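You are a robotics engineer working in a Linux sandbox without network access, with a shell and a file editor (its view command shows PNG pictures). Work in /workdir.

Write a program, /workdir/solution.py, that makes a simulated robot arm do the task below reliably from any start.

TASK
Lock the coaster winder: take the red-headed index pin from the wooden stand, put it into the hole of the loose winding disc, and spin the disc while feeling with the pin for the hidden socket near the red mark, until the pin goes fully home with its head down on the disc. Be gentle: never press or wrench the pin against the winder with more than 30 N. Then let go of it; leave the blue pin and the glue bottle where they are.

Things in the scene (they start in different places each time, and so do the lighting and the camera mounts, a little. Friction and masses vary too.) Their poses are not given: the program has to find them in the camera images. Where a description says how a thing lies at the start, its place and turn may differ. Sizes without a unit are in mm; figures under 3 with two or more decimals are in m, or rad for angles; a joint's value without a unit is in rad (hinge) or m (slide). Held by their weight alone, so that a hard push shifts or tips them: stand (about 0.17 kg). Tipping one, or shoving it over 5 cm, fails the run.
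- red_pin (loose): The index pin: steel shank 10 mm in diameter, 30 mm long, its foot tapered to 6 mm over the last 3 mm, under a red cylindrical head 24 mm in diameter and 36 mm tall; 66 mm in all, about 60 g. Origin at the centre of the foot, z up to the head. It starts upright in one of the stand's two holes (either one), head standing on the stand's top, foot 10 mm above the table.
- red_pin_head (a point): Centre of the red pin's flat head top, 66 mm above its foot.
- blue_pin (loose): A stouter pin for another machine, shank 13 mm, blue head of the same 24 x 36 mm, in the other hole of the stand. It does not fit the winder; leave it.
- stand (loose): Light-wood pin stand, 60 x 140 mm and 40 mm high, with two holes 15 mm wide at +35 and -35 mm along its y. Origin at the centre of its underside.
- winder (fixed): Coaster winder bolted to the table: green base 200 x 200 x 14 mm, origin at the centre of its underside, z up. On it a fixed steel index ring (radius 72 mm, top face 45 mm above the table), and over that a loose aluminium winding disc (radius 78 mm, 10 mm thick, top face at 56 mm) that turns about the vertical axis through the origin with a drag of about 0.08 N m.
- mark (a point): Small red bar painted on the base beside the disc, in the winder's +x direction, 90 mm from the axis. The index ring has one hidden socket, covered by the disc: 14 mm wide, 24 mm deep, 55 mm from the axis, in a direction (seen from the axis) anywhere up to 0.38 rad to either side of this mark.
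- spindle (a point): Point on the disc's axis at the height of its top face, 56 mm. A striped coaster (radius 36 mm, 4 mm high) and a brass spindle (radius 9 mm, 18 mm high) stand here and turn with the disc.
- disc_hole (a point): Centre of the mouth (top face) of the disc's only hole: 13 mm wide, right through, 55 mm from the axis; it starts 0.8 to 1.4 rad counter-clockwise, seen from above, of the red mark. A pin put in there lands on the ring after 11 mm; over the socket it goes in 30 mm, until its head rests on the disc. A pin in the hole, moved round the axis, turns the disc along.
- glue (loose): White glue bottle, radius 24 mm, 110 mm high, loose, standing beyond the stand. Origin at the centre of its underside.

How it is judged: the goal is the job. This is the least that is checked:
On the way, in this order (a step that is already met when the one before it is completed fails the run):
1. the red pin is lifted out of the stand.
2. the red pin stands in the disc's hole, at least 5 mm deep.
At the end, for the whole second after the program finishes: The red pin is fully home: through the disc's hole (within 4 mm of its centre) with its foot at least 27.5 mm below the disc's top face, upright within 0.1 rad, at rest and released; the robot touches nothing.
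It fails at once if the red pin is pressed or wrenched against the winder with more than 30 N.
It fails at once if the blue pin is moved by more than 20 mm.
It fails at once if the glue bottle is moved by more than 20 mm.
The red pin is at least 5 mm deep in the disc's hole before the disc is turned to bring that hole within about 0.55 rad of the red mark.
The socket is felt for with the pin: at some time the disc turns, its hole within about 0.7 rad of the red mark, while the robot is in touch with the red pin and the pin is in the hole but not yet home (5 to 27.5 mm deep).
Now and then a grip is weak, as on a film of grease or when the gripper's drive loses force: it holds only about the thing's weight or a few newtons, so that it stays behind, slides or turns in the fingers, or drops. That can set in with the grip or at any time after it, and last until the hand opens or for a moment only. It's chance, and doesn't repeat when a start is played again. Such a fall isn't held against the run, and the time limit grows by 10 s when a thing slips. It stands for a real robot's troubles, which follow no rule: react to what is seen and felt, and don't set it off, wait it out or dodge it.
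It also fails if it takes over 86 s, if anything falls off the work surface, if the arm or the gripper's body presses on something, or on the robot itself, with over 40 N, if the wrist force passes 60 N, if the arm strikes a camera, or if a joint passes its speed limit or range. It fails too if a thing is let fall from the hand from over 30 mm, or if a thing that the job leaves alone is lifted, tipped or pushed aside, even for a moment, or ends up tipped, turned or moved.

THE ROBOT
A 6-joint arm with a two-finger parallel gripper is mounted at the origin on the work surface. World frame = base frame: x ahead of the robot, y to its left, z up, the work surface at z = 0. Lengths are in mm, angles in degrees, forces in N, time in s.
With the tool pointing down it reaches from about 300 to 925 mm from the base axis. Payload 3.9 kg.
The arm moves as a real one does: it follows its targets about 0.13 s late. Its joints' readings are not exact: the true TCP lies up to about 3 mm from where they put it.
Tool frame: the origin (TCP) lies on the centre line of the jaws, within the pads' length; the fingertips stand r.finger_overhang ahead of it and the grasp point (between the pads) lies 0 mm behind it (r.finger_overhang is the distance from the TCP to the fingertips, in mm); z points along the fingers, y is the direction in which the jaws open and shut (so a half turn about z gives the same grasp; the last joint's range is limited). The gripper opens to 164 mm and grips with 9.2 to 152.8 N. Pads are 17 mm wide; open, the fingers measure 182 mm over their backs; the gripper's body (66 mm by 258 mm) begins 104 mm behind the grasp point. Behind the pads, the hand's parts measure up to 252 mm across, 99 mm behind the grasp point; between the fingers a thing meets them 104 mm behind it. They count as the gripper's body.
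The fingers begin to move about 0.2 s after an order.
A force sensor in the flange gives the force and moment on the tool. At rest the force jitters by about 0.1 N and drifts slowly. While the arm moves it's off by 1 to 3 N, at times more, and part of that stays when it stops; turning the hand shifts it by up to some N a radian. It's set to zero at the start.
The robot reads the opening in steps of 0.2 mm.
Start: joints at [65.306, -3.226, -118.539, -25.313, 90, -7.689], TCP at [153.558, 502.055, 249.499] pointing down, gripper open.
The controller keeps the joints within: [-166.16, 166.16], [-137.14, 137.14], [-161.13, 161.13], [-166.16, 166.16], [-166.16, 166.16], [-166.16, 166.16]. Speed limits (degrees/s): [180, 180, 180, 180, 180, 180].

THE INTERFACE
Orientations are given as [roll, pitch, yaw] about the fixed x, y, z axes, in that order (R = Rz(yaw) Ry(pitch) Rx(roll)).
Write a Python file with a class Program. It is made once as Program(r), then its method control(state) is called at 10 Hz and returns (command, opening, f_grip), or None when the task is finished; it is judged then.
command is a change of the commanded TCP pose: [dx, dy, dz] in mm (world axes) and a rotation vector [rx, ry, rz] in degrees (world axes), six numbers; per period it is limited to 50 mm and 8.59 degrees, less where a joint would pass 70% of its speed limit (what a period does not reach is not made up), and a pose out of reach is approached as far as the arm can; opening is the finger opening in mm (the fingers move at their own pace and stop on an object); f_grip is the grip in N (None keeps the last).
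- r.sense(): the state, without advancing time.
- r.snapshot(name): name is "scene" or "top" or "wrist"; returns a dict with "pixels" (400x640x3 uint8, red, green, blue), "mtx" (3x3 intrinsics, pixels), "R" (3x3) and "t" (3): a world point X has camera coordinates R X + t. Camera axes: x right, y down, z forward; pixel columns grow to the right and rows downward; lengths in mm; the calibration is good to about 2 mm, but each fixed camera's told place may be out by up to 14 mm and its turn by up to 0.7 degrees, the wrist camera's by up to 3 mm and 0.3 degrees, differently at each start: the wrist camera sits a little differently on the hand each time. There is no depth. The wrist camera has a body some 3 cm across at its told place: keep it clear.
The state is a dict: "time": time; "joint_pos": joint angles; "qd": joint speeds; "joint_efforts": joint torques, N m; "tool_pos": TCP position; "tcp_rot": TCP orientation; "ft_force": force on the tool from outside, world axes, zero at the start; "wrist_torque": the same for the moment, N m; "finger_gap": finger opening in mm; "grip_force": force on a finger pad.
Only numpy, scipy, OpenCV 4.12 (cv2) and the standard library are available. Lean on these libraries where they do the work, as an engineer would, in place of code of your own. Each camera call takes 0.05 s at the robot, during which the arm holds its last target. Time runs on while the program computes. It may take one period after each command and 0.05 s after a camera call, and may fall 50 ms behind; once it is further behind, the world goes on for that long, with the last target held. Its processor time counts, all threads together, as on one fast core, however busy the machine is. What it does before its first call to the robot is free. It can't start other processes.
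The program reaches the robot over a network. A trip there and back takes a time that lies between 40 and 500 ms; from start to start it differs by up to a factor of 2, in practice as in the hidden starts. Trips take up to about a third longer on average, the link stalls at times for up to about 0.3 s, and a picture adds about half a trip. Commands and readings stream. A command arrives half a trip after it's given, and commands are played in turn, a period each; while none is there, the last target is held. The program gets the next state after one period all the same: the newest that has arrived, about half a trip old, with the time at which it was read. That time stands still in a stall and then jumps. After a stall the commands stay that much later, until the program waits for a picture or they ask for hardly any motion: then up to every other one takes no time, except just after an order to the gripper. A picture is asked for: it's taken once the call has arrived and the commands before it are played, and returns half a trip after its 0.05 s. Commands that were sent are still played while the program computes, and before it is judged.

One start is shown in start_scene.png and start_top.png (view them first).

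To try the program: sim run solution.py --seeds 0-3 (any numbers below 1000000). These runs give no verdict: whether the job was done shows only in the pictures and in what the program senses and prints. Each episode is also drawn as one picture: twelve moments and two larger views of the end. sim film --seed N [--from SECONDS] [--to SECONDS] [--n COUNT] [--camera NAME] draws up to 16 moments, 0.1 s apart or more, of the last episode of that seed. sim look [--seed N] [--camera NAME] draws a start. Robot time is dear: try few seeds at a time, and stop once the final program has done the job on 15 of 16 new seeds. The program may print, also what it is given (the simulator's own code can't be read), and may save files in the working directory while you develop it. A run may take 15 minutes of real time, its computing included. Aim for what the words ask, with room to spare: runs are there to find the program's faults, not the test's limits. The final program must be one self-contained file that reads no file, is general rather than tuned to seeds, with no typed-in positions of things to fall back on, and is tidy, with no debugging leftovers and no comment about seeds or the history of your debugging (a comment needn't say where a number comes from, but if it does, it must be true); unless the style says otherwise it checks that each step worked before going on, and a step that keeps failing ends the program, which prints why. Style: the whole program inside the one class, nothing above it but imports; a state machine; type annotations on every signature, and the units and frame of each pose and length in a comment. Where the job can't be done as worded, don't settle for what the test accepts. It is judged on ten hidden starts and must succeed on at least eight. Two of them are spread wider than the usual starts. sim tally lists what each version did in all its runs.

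View /workdir/start_scene.png

View /workdir/start_top.png

```bash
cd /workdir; ls -la; sim --help; sim run --help; sim look --help; sim film --help; python3 -V; nproc
```

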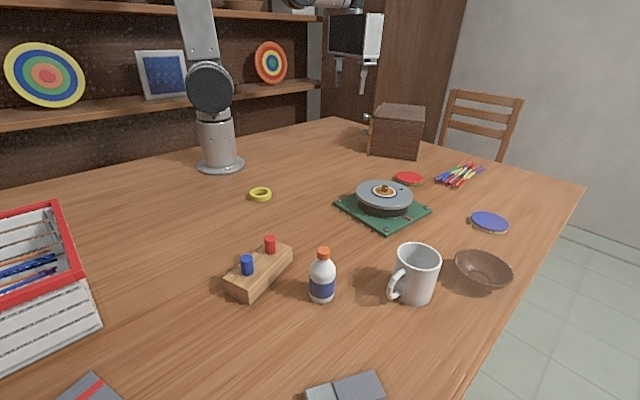

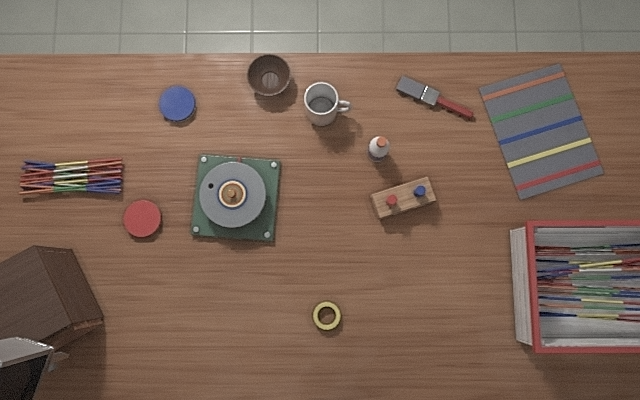

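```text
total 752
drwxr-xr-x  3 agent agent   4096 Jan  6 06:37 .
drwxr-xr-x 23 root  root    4096 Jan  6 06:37 ..
drwxr-xr-x  2 agent agent   4096 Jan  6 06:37 pics
-rw-r--r--  1 agent agent 382253 Jan  1  1970 start_scene.png
-rw-r--r--  1 agent agent 369806 Jan  1  1970 start_top.png
usage: sim [-h] {run,look,film,tally} ...

positional arguments:
  {run,look,film,tally}

options:
  -h, --help            show this help message and exit
usage: sim run [-h] [--seeds SEEDS] [--film] program

positional arguments:
  program

options:
  -h, --help     show this help message and exit
  --seeds SEEDS
  --film
usage: sim look [-h] [--seed SEED] [--camera CAMERA]

options:
  -h, --help       show this help message and exit
  --seed SEED
  --camera CAMERA
usage: sim film [-h] [--seed SEED] [--from START] [--to STOP] [--n N]
                [--camera CAMERA]

options:
  -h, --help       show this help message and exit
  --seed SEED
  --from START
  --to STOP
  --n N
  --camera CAMERA
Python 3.13.15
4
```

```bash
cd /workdir; for s in 0 1 2 3 4 5; do sim look --seed $s --camera top; done; sim look --seed 0 --camera wrist; ls pics; sim tally; python3 -c "import cv2,scipy;print(cv2.__version__)"
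```

```text
picture: /workdir/pics/look_1.png
picture: /workdir/pics/look_2.png
picture: /workdir/pics/look_3.png
picture: /workdir/pics/look_4.png
picture: /workdir/pics/look_5.png
picture: /workdir/pics/look_6.png
picture: /workdir/pics/look_7.png
look_1.png
look_2.png
look_3.png
look_4.png
look_5.png
look_6.png
look_7.png
no runs yet
4.12.0
```

```bash
cd /workdir; python3 -c "
import cv2,numpy as np
im=[cv2.imread(f'pics/look_{i}.png') for i in range(1,8)]
print([i.shape for i in im])
cv2.imwrite('m.png',np.vstack([np.hstack(im[i:i+2]) for i in (0,2,4)]))"
```

View /workdir/m.png

View /workdir/pics/look_7.png

```text
[(400, 640, 3), (400, 640, 3), (400, 640, 3), (400, 640, 3), (400, 640, 3), (400, 640, 3), (400, 640, 3)]
```

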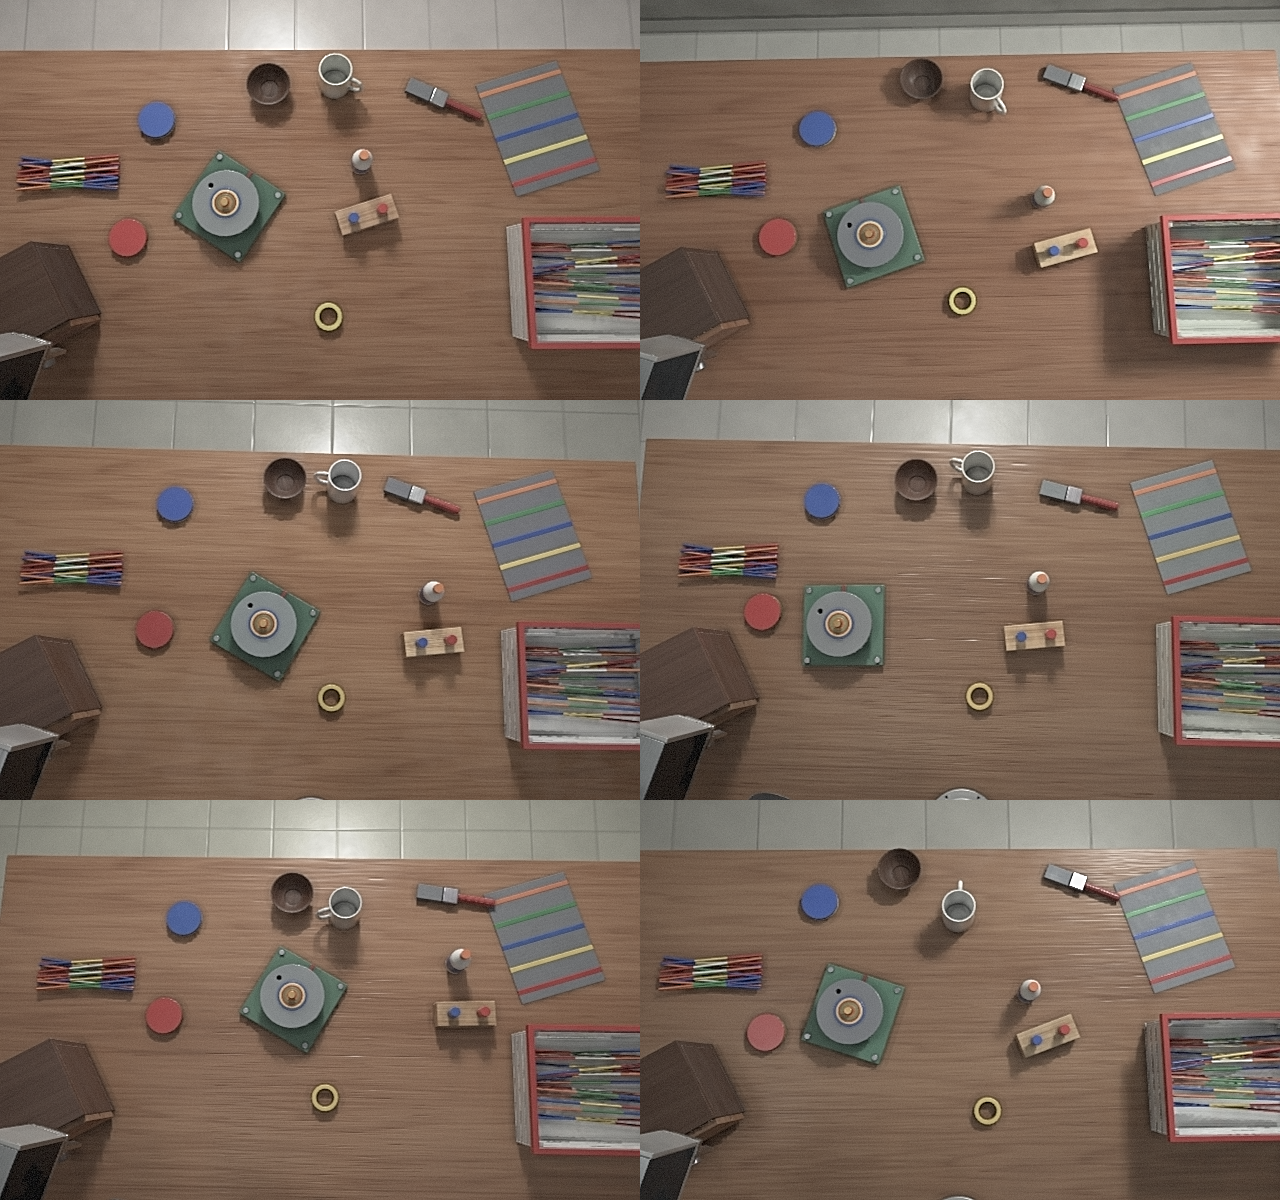

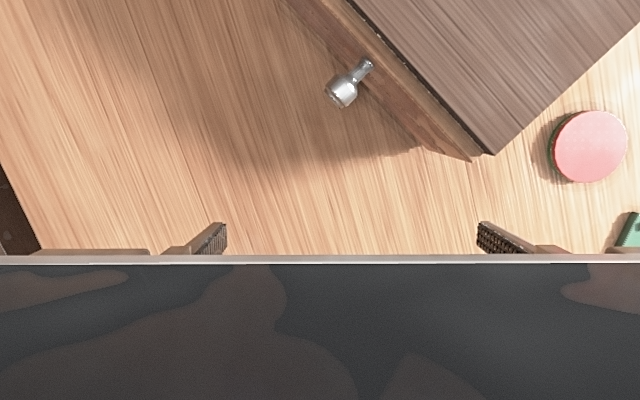

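```bash
cd /workdir; mkdir -p d; cat > probe.py <<'E'
import numpy as np, pickle, time
from scipy.spatial.transform import Rotation as Ro
np.set_printoptions(precision=3,suppress=True)
class Program:
    def __init__(s,r):
        s.r=r; s.n=0
        print([a for a in dir(r) if a[0]!='_'], r.finger_overhang)
    def control(s,st):
        if s.n==0:
            print(st)
            for c in ('top','scene','wrist'):
                p=s.r.snapshot(c); print(c,p.keys(),p['mtx'],p['R'],p['t'],-p['R'].T@p['t'], s.r.sense()['time'])
            R=Ro.from_euler('xyz',st['tcp_rot'],degrees=True).as_matrix()
            print('cam in tool',R.T@(-p['R'].T@p['t']-st['tool_pos']), R.T@p['R'].T)
        s.n+=1
        print(s.n,round(st['time'],2),st['tool_pos'],st['ft_force'],st['finger_gap'],st['grip_force'])
        if s.n>25: return None
        return ([0,0,10 if s.n<6 else 0,0,0,0],60,20)
E
sim run probe.py --seeds 0
```

```text
seed 0: ran (4.23 s)
  peaks (forces smoothed over 0.04 s; joint_speed as a share of its limit): {'wrist_N': 1.63, 'joint_speed': 0.1}
  printed:
    ['PlanningError', 'finger_overhang', 'sense', 'snapshot'] 11.0
    {'time': 0.0, 'joint_pos': array([  65.304,   -3.223, -118.573,  -25.288,   90.   ,   -7.693]), 'qd': array([ 0.044, -0.057, -0.083, -0.032, -0.073, -0.006]), 'joint_efforts': array([  0.042, -31.313,  29.514,  -7.84 ,  -0.021,   0.021]), 'tool_pos': array([153.409, 501.695, 249.057]), 'tcp_rot': array([-179.991,    0.061,   72.997]), 'ft_force': array([0., 0., 0.]), 'wrist_torque': array([-0.   , -0.001,  0.   ]), 'grip_force': 0.0, 'finger_gap': 164.052}
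    top dict_keys(['pixels', 'mtx', 'R', 't']) [[494.824   0.    319.944]
     [  0.    494.824 204.265]
     [  0.      0.      1.   ]] [[-0.013 -1.     0.001]
     [-0.991  0.013 -0.133]
     [ 0.133 -0.003 -0.991]] [  -7.738  550.495 1144.487] [ 392.895  -11.332 1207.667] 0.1083
    scene dict_keys(['pixels', 'mtx', 'R', 't']) [[295.469   0.    317.162]
     [  0.    295.469 199.034]
     [  0.      0.      1.   ]] [[ 0.695  0.719  0.004]
     [ 0.401 -0.384 -0.832]
     [-0.597  0.58  -0.555]] [-365.896 -150.37  1096.403] [ 968.77  -430.267  484.713] 0.2417
    wrist dict_keys(['pixels', 'mtx', 'R', 't']) [[367.705   0.    317.831]
     [  0.    367.705 196.224]
     [  0.      0.      1.   ]] [[ 0.956 -0.293 -0.   ]
     [-0.286 -0.935  0.21 ]
     [-0.062 -0.201 -0.978]] [ 22.284 484.983 585.529] [153.661 577.669 470.357] 0.375
    cam in tool [  72.491  -22.007 -221.374] [[-0.    -0.978 -0.209]
     [ 1.    -0.    -0.   ]
     [ 0.    -0.209  0.978]]
    1 0.0 [153.409 501.695 249.057] [0. 0. 0.] 164.052 0.0
    2 0.47 [153.382 501.679 249.105] [ 0.217  0.017 -0.631] 164.052 0.0
    3 0.57 [153.162 501.196 252.2  ] [-0.454  0.524 -2.949] 164.052 0.0
    4 0.68 [153.397 501.709 261.256] [-0.901  0.445 -0.608] 161.665 0.0
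    5 0.78 [153.549 502.032 271.485] [-0.967  0.361 -0.232] 149.07899999999998 0.0
    6 0.88 [153.574 502.073 281.5  ] [-0.232  0.265 -0.565] 134.54 0.0
    7 0.97 [153.568 502.104 291.497] [-0.414  0.152 -0.141] 119.567 0.0
    8 1.07 [153.702 502.337 298.   ] [-0.366  0.251  0.931] 104.811 0.0
    9 1.18 [153.561 502.05  299.124] [-0.023 -0.309 -0.599] 89.83800000000001 0.0
    10 1.27 [153.491 501.937 299.198] [ 0.134 -0.072 -0.419] 74.865 0.0
    11 1.38 [153.473 501.963 299.286] [ 0.206  0.031 -0.489] 62.712999999999994 0.0
    12 1.48 [153.527 501.988 299.35 ] [-0.073  0.093 -0.693] 60.326 0.0
    13 1.57 [153.531 502.    299.371] [ 0.201  0.323 -0.447] 60.108999999999995 0.0
    14 1.68 [153.536 502.021 299.387] [-0.058  0.152 -0.419] 60.108999999999995 0.0
    15 1.77 [153.529 502.034 299.438] [ 0.127  0.555 -0.267] 60.108999999999995 0.0
    16 1.88 [153.531 502.049 299.423] [-0.108  0.267 -0.478] 59.891999999999996 0.0
    17 1.98 [153.515 502.03  299.404] [ 0.156  0.015 -0.58 ] 59.891999999999996 0.0
    18 2.08 [153.519 502.049 299.464] [ 0.326  0.255 -0.67 ] 59.891999999999996 0.0
    19 2.17 [153.546 502.07  299.533] [-0.007  0.214 -0.731] 59.891999999999996 0.0
    20 2.27 [153.546 502.054 299.54 ] [ 0.018  0.577 -0.752] 59.891999999999996 0.0
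    21 2.38 [153.575 502.049 299.528] [ 0.055  0.165 -0.696] 59.891999999999996 0.0
    22 2.48 [153.583 502.047 299.536] [ 0.068  0.158 -0.998] 59.891999999999996 0.0
    23 2.58 [153.538 502.059 299.494] [ 0.21   0.194 -0.742] 59.891999999999996 0.0
    24 2.67 [153.539 502.044 299.517] [ 0.083  0.389 -0.785] 59.891999999999996 0.0
    25 2.77 [153.559 502.049 299.484] [ 0.12   0.002 -0.924] 59.891999999999996 0.0
    26 2.88 [153.552 502.045 299.528] [ 0.149  0.236 -0.964] 59.891999999999996 0.0
seed 0 drawn, picture: /workdir/pics/film_1_0.png
1 run
```

```bash
cd /workdir; for s in 6 7 8 9 10 11 12 13 14 15 16 17 18 19 20 21 22 23; do sim look --seed $s --camera top >/dev/null; done; cat > t.py <<'E'
import cv2,numpy as np
out=[]
for i in [1,2,3,4,5,6]+list(range(8,26)):
    im=cv2.imread(f'pics/look_{i}.png'); out.append(im[70:330,130:530])
cv2.imwrite('m.png',np.vstack([np.hstack(out[i:i+4]) for i in range(0,24,4)]))
im=cv2.imread('pics/look_2.png')
cv2.imwrite('m2.png',cv2.resize(im[160:300,170:480],None,fx=5,fy=5,interpolation=cv2.INTER_NEAREST))
h=cv2.cvtColor(im,cv2.COLOR_BGR2HSV)
print(h[243,436:447],h[250,410:417],h[240,425],h[300,400],h[265,215])
E
python3 t.py
```

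View /workdir/m.png

View /workdir/m2.png

```text
[[  8 119 120]
 [  6 132 124]
 [  4 130 143]
 [  3 120 172]
 [  2 117 190]
 [  1 121 191]
 [  1 125 189]
 [  1 127 189]
 [  1 124 193]
 [  2 122 190]
 [  3 120 182]] [[114  78 130]
 [113  92 160]
 [112 113 160]
 [112 115 171]
 [112 119 171]
 [112 120 168]
 [112 110 169]] [ 17  70 208] [ 11  91 149] [72 47 54]
```

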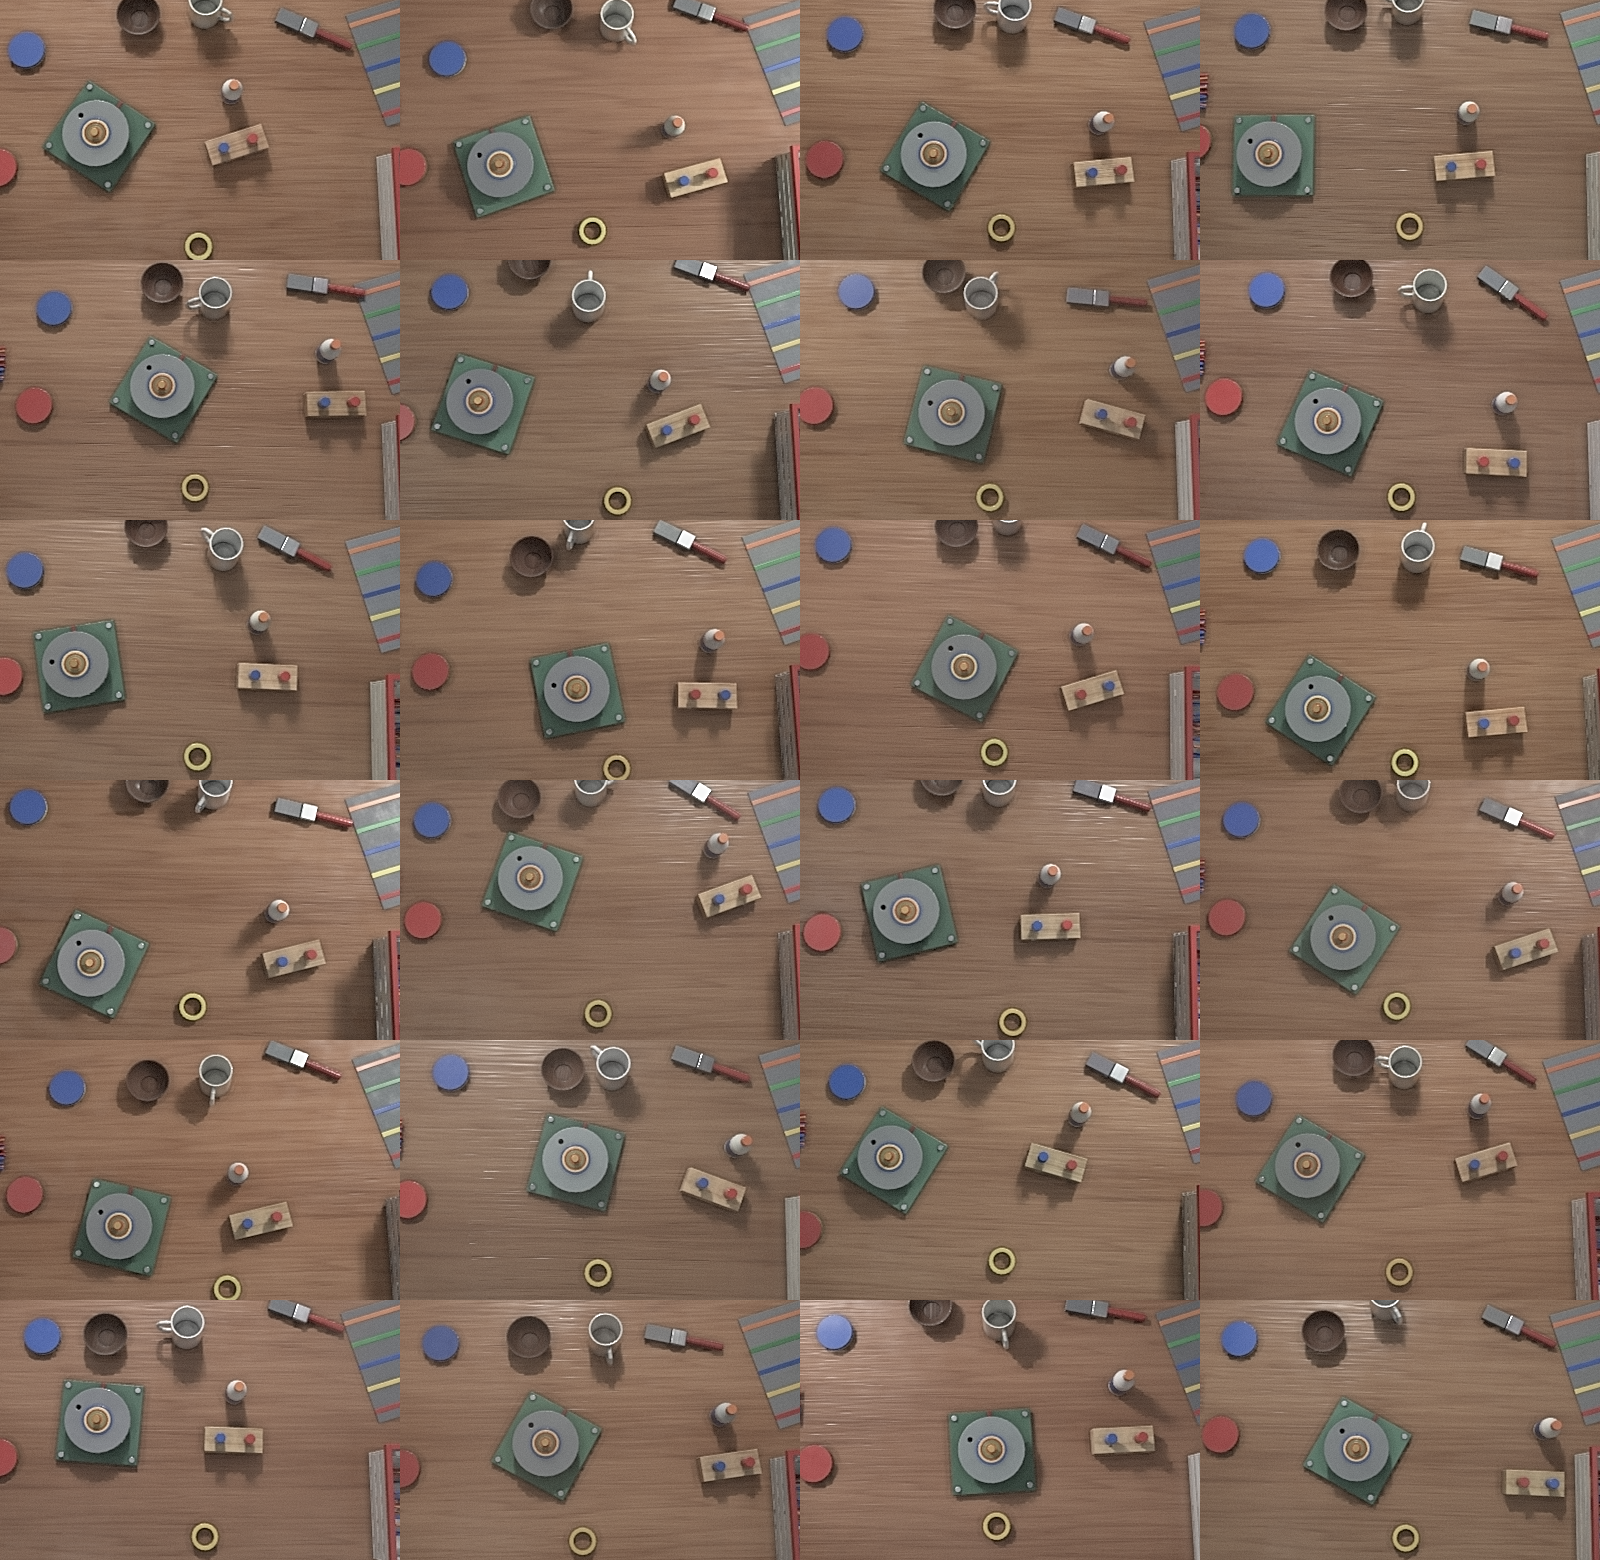

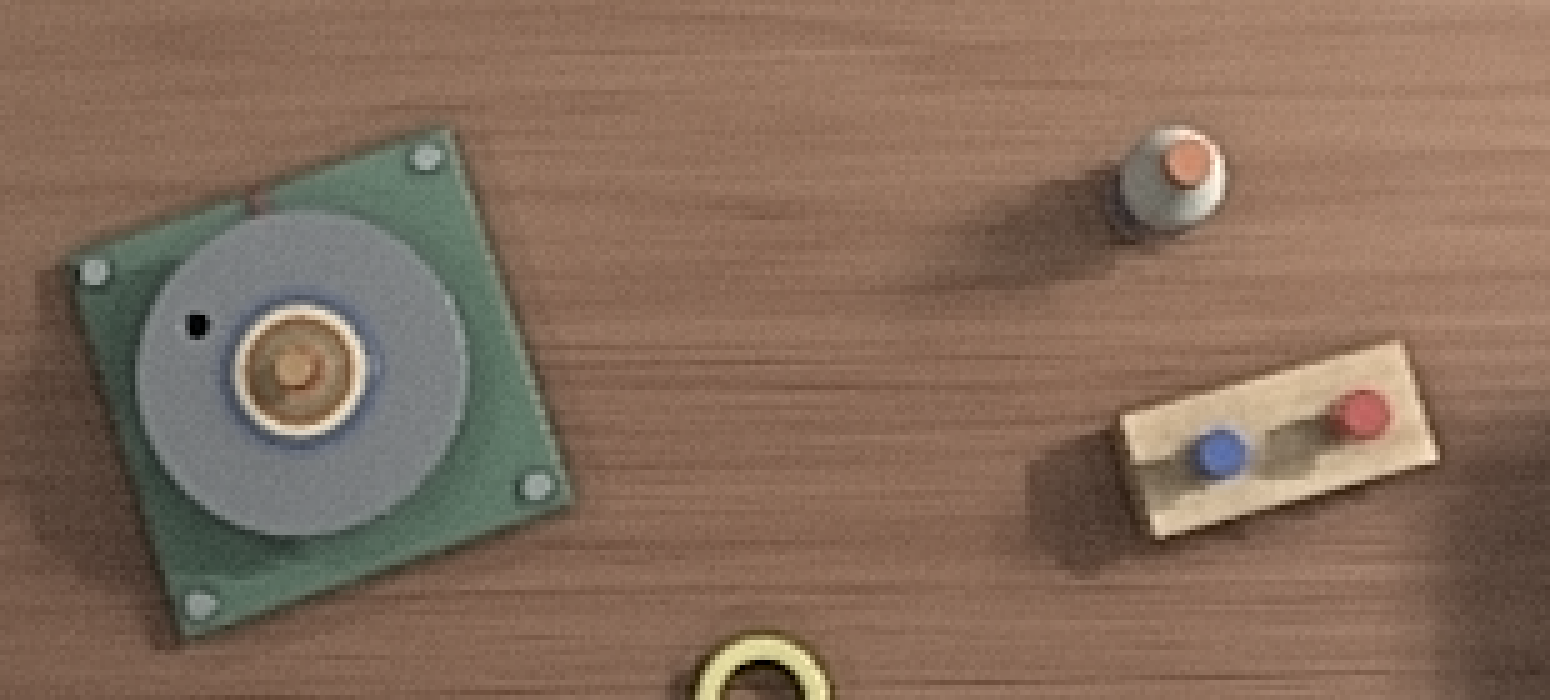

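```bash
cd /workdir; cat > probe.py <<'E'
import numpy as np, pickle, time, cv2
from scipy.spatial.transform import Rotation as Ro
np.set_printoptions(precision=2,suppress=True,linewidth=200)
def back(p,uv,z):
    c=-p['R'].T@p['t']; d=p['R'].T@np.linalg.solve(p['mtx'],[uv[0],uv[1],1]); return c+d*(z-c[2])/d[2]
def blobs(m,lo,hi):
    n,l,s,c=cv2.connectedComponentsWithStats(m.astype(np.uint8))
    return [(c[i],s[i],l==i) for i in range(1,n) if lo<=s[i,4]<=hi]
def coarse(p):
    h=cv2.cvtColor(cv2.GaussianBlur(p['pixels'],(0,0),.8),cv2.COLOR_RGB2HSV).astype(int)
    g=(h[...,0]>50)&(h[...,0]<90)&(h[...,1]>35)
    b=max(blobs(g,500,1e5),key=lambda b:b[1][4])
    w=back(p,cv2.minAreaRect(cv2.findNonZero(b[2].astype(np.uint8)))[0],14)
    red=((h[...,0]<5)|(h[...,0]>170))&(h[...,1]>90); blue=(h[...,0]>102)&(h[...,0]<125)&(h[...,1]>80)
    f=lambda m:[back(p,b[0],70) for b in blobs(m,40,200) if max(b[1][2:4])<20]
    pr=min([(abs(np.linalg.norm(a-b)-70),a,b) for a in f(red) for b in f(blue)],key=lambda x:x[0])
    return w,pr[1]
class Program:
    def __init__(s,r):
        s.r=r; s.g=s.run(); s.op=60; s.f=20; s.pics=[]; s.log=[]
    def control(s,st):
        s.st=st; s.log.append((st,getattr(s,'p',np.zeros(3)).copy()))
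        try: c=next(s.g)
        except StopIteration:
            pickle.dump((s.pics,s.log),open(f'/workdir/d/p_{int(time.time()*10)}.pk','wb')); return None
        return (c,s.op,s.f)
    def snap(s,n,c='wrist'):
        p=s.r.snapshot(c); p['name']=n; p['st']=s.r.sense(); s.pics.append(p); return p
    def wait(s,n):
        for _ in range(n): yield [0]*6
    def move(s,p,yaw=None,v=300):
        p=np.array(p,float); R=s.R if yaw is None else Ro.from_euler('xyz',[180,0,yaw],degrees=True)
        d=p-s.p; w=(R*s.R.inv()).as_rotvec(degrees=True)
        n=int(np.ceil(max(np.linalg.norm(d)/v*15,np.linalg.norm(w)/60*15,3)))
        u=np.linspace(0,1,n+1); u=np.diff(3*u**2-2*u**3)
        for k in u:
            s.p=s.p+d*k; yield [*(d*k),*(w*k)]
        s.R=R
    def run(s):
        s.p=s.st['tool_pos'].copy(); s.R=Ro.from_euler('xyz',s.st['tcp_rot'],degrees=True)
        w,pin=coarse(s.snap('top','top')); print(w,pin)
        yield from s.move([w[0]+10,w[1],200],0); yield from s.wait(3); s.snap('w200')
        yield from s.move([w[0]-30,w[1],130]); yield from s.wait(3); s.snap('w130')
        yield from s.move([w[0]-30,w[1],130],40); yield from s.wait(3); s.snap('w130y')
        yield from s.move([pin[0]-20,pin[1],150],0); yield from s.wait(3); s.snap('p150')
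        yield from s.move([pin[0],pin[1],105],0); yield from s.wait(3); s.snap('p105');s.snap('sc','scene')
        print(s.p,s.st['tool_pos'])
E
sim run probe.py --seeds 1-2; cat > v.py <<'E'
import pickle,glob,cv2,numpy as np,sys
fs=sorted(glob.glob('d/p_*.pk'))[-int(sys.argv[1]):]
ims=[]
for f in fs:
    for p in pickle.load(open(f,'rb'))[0]:
        if len(sys.argv)>2 and not any(p['name'].startswith(a) for a in sys.argv[2:]): continue
        im=p['pixels'][...,::-1].copy(); cv2.putText(im,p['name'],(5,390),0,.8,(0,255,255),2); ims.append(im)
while len(ims)%3: ims.append(ims[0]*0)
cv2.imwrite('m.png',np.vstack([np.hstack(ims[i:i+3]) for i in range(0,len(ims),3)]))
E
python3 v.py 2 w p s
```

View /workdir/m.png

```text
seed 1: stopped at 0.11 s: the program stopped with an error, or used up its computing time (0.11 s)
  peaks (forces smoothed over 0.04 s; joint_speed as a share of its limit): {'wrist_N': 0.03, 'joint_speed': 0.0}
  printed:
    Traceback (most recent call last):
      File "/workdir/probe.py", line 23, in control
        try: c=next(s.g)
               ~~~~^^^^^
      File "/workdir/probe.py", line 41, in run
        w,pin=coarse(s.snap('top','top')); print(w,pin)
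              ~~~~~~^^^^^^^^^^^^^^^^^^^^^
      File "/workdir/probe.py", line 16, in coarse
        pr=min([(abs(np.linalg.norm(a-b)-70),a,b) for a in f(red) for b in f(blue)],key=lambda x:x[0])
    ValueError: min() iterable argument is empty
seed 2: stopped at 0.11 s: the program stopped with an error, or used up its computing time (0.11 s)
  peaks (forces smoothed over 0.04 s; joint_speed as a share of its limit): {'wrist_N': 0.03, 'joint_speed': 0.0}
  printed:
    Traceback (most recent call last):
      File "/workdir/probe.py", line 23, in control
        try: c=next(s.g)
               ~~~~^^^^^
      File "/workdir/probe.py", line 41, in run
        w,pin=coarse(s.snap('top','top')); print(w,pin)
              ~~~~~~^^^^^^^^^^^^^^^^^^^^^
      File "/workdir/probe.py", line 16, in coarse
        pr=min([(abs(np.linalg.norm(a-b)-70),a,b) for a in f(red) for b in f(blue)],key=lambda x:x[0])
    ValueError: min() iterable argument is empty
2 run
Traceback (most recent call last):
  File "/workdir/v.py", line 9, in <module>
    cv2.imwrite('m.png',np.vstack([np.hstack(ims[i:i+3]) for i in range(0,len(ims),3)]))
                        ~~~~~~~~~^^^^^^^^^^^^^^^^^^^^^^^^^^^^^^^^^^^^^^^^^^^^^^^^^^^^^^
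ValueError: need at least one array to concatenate
```

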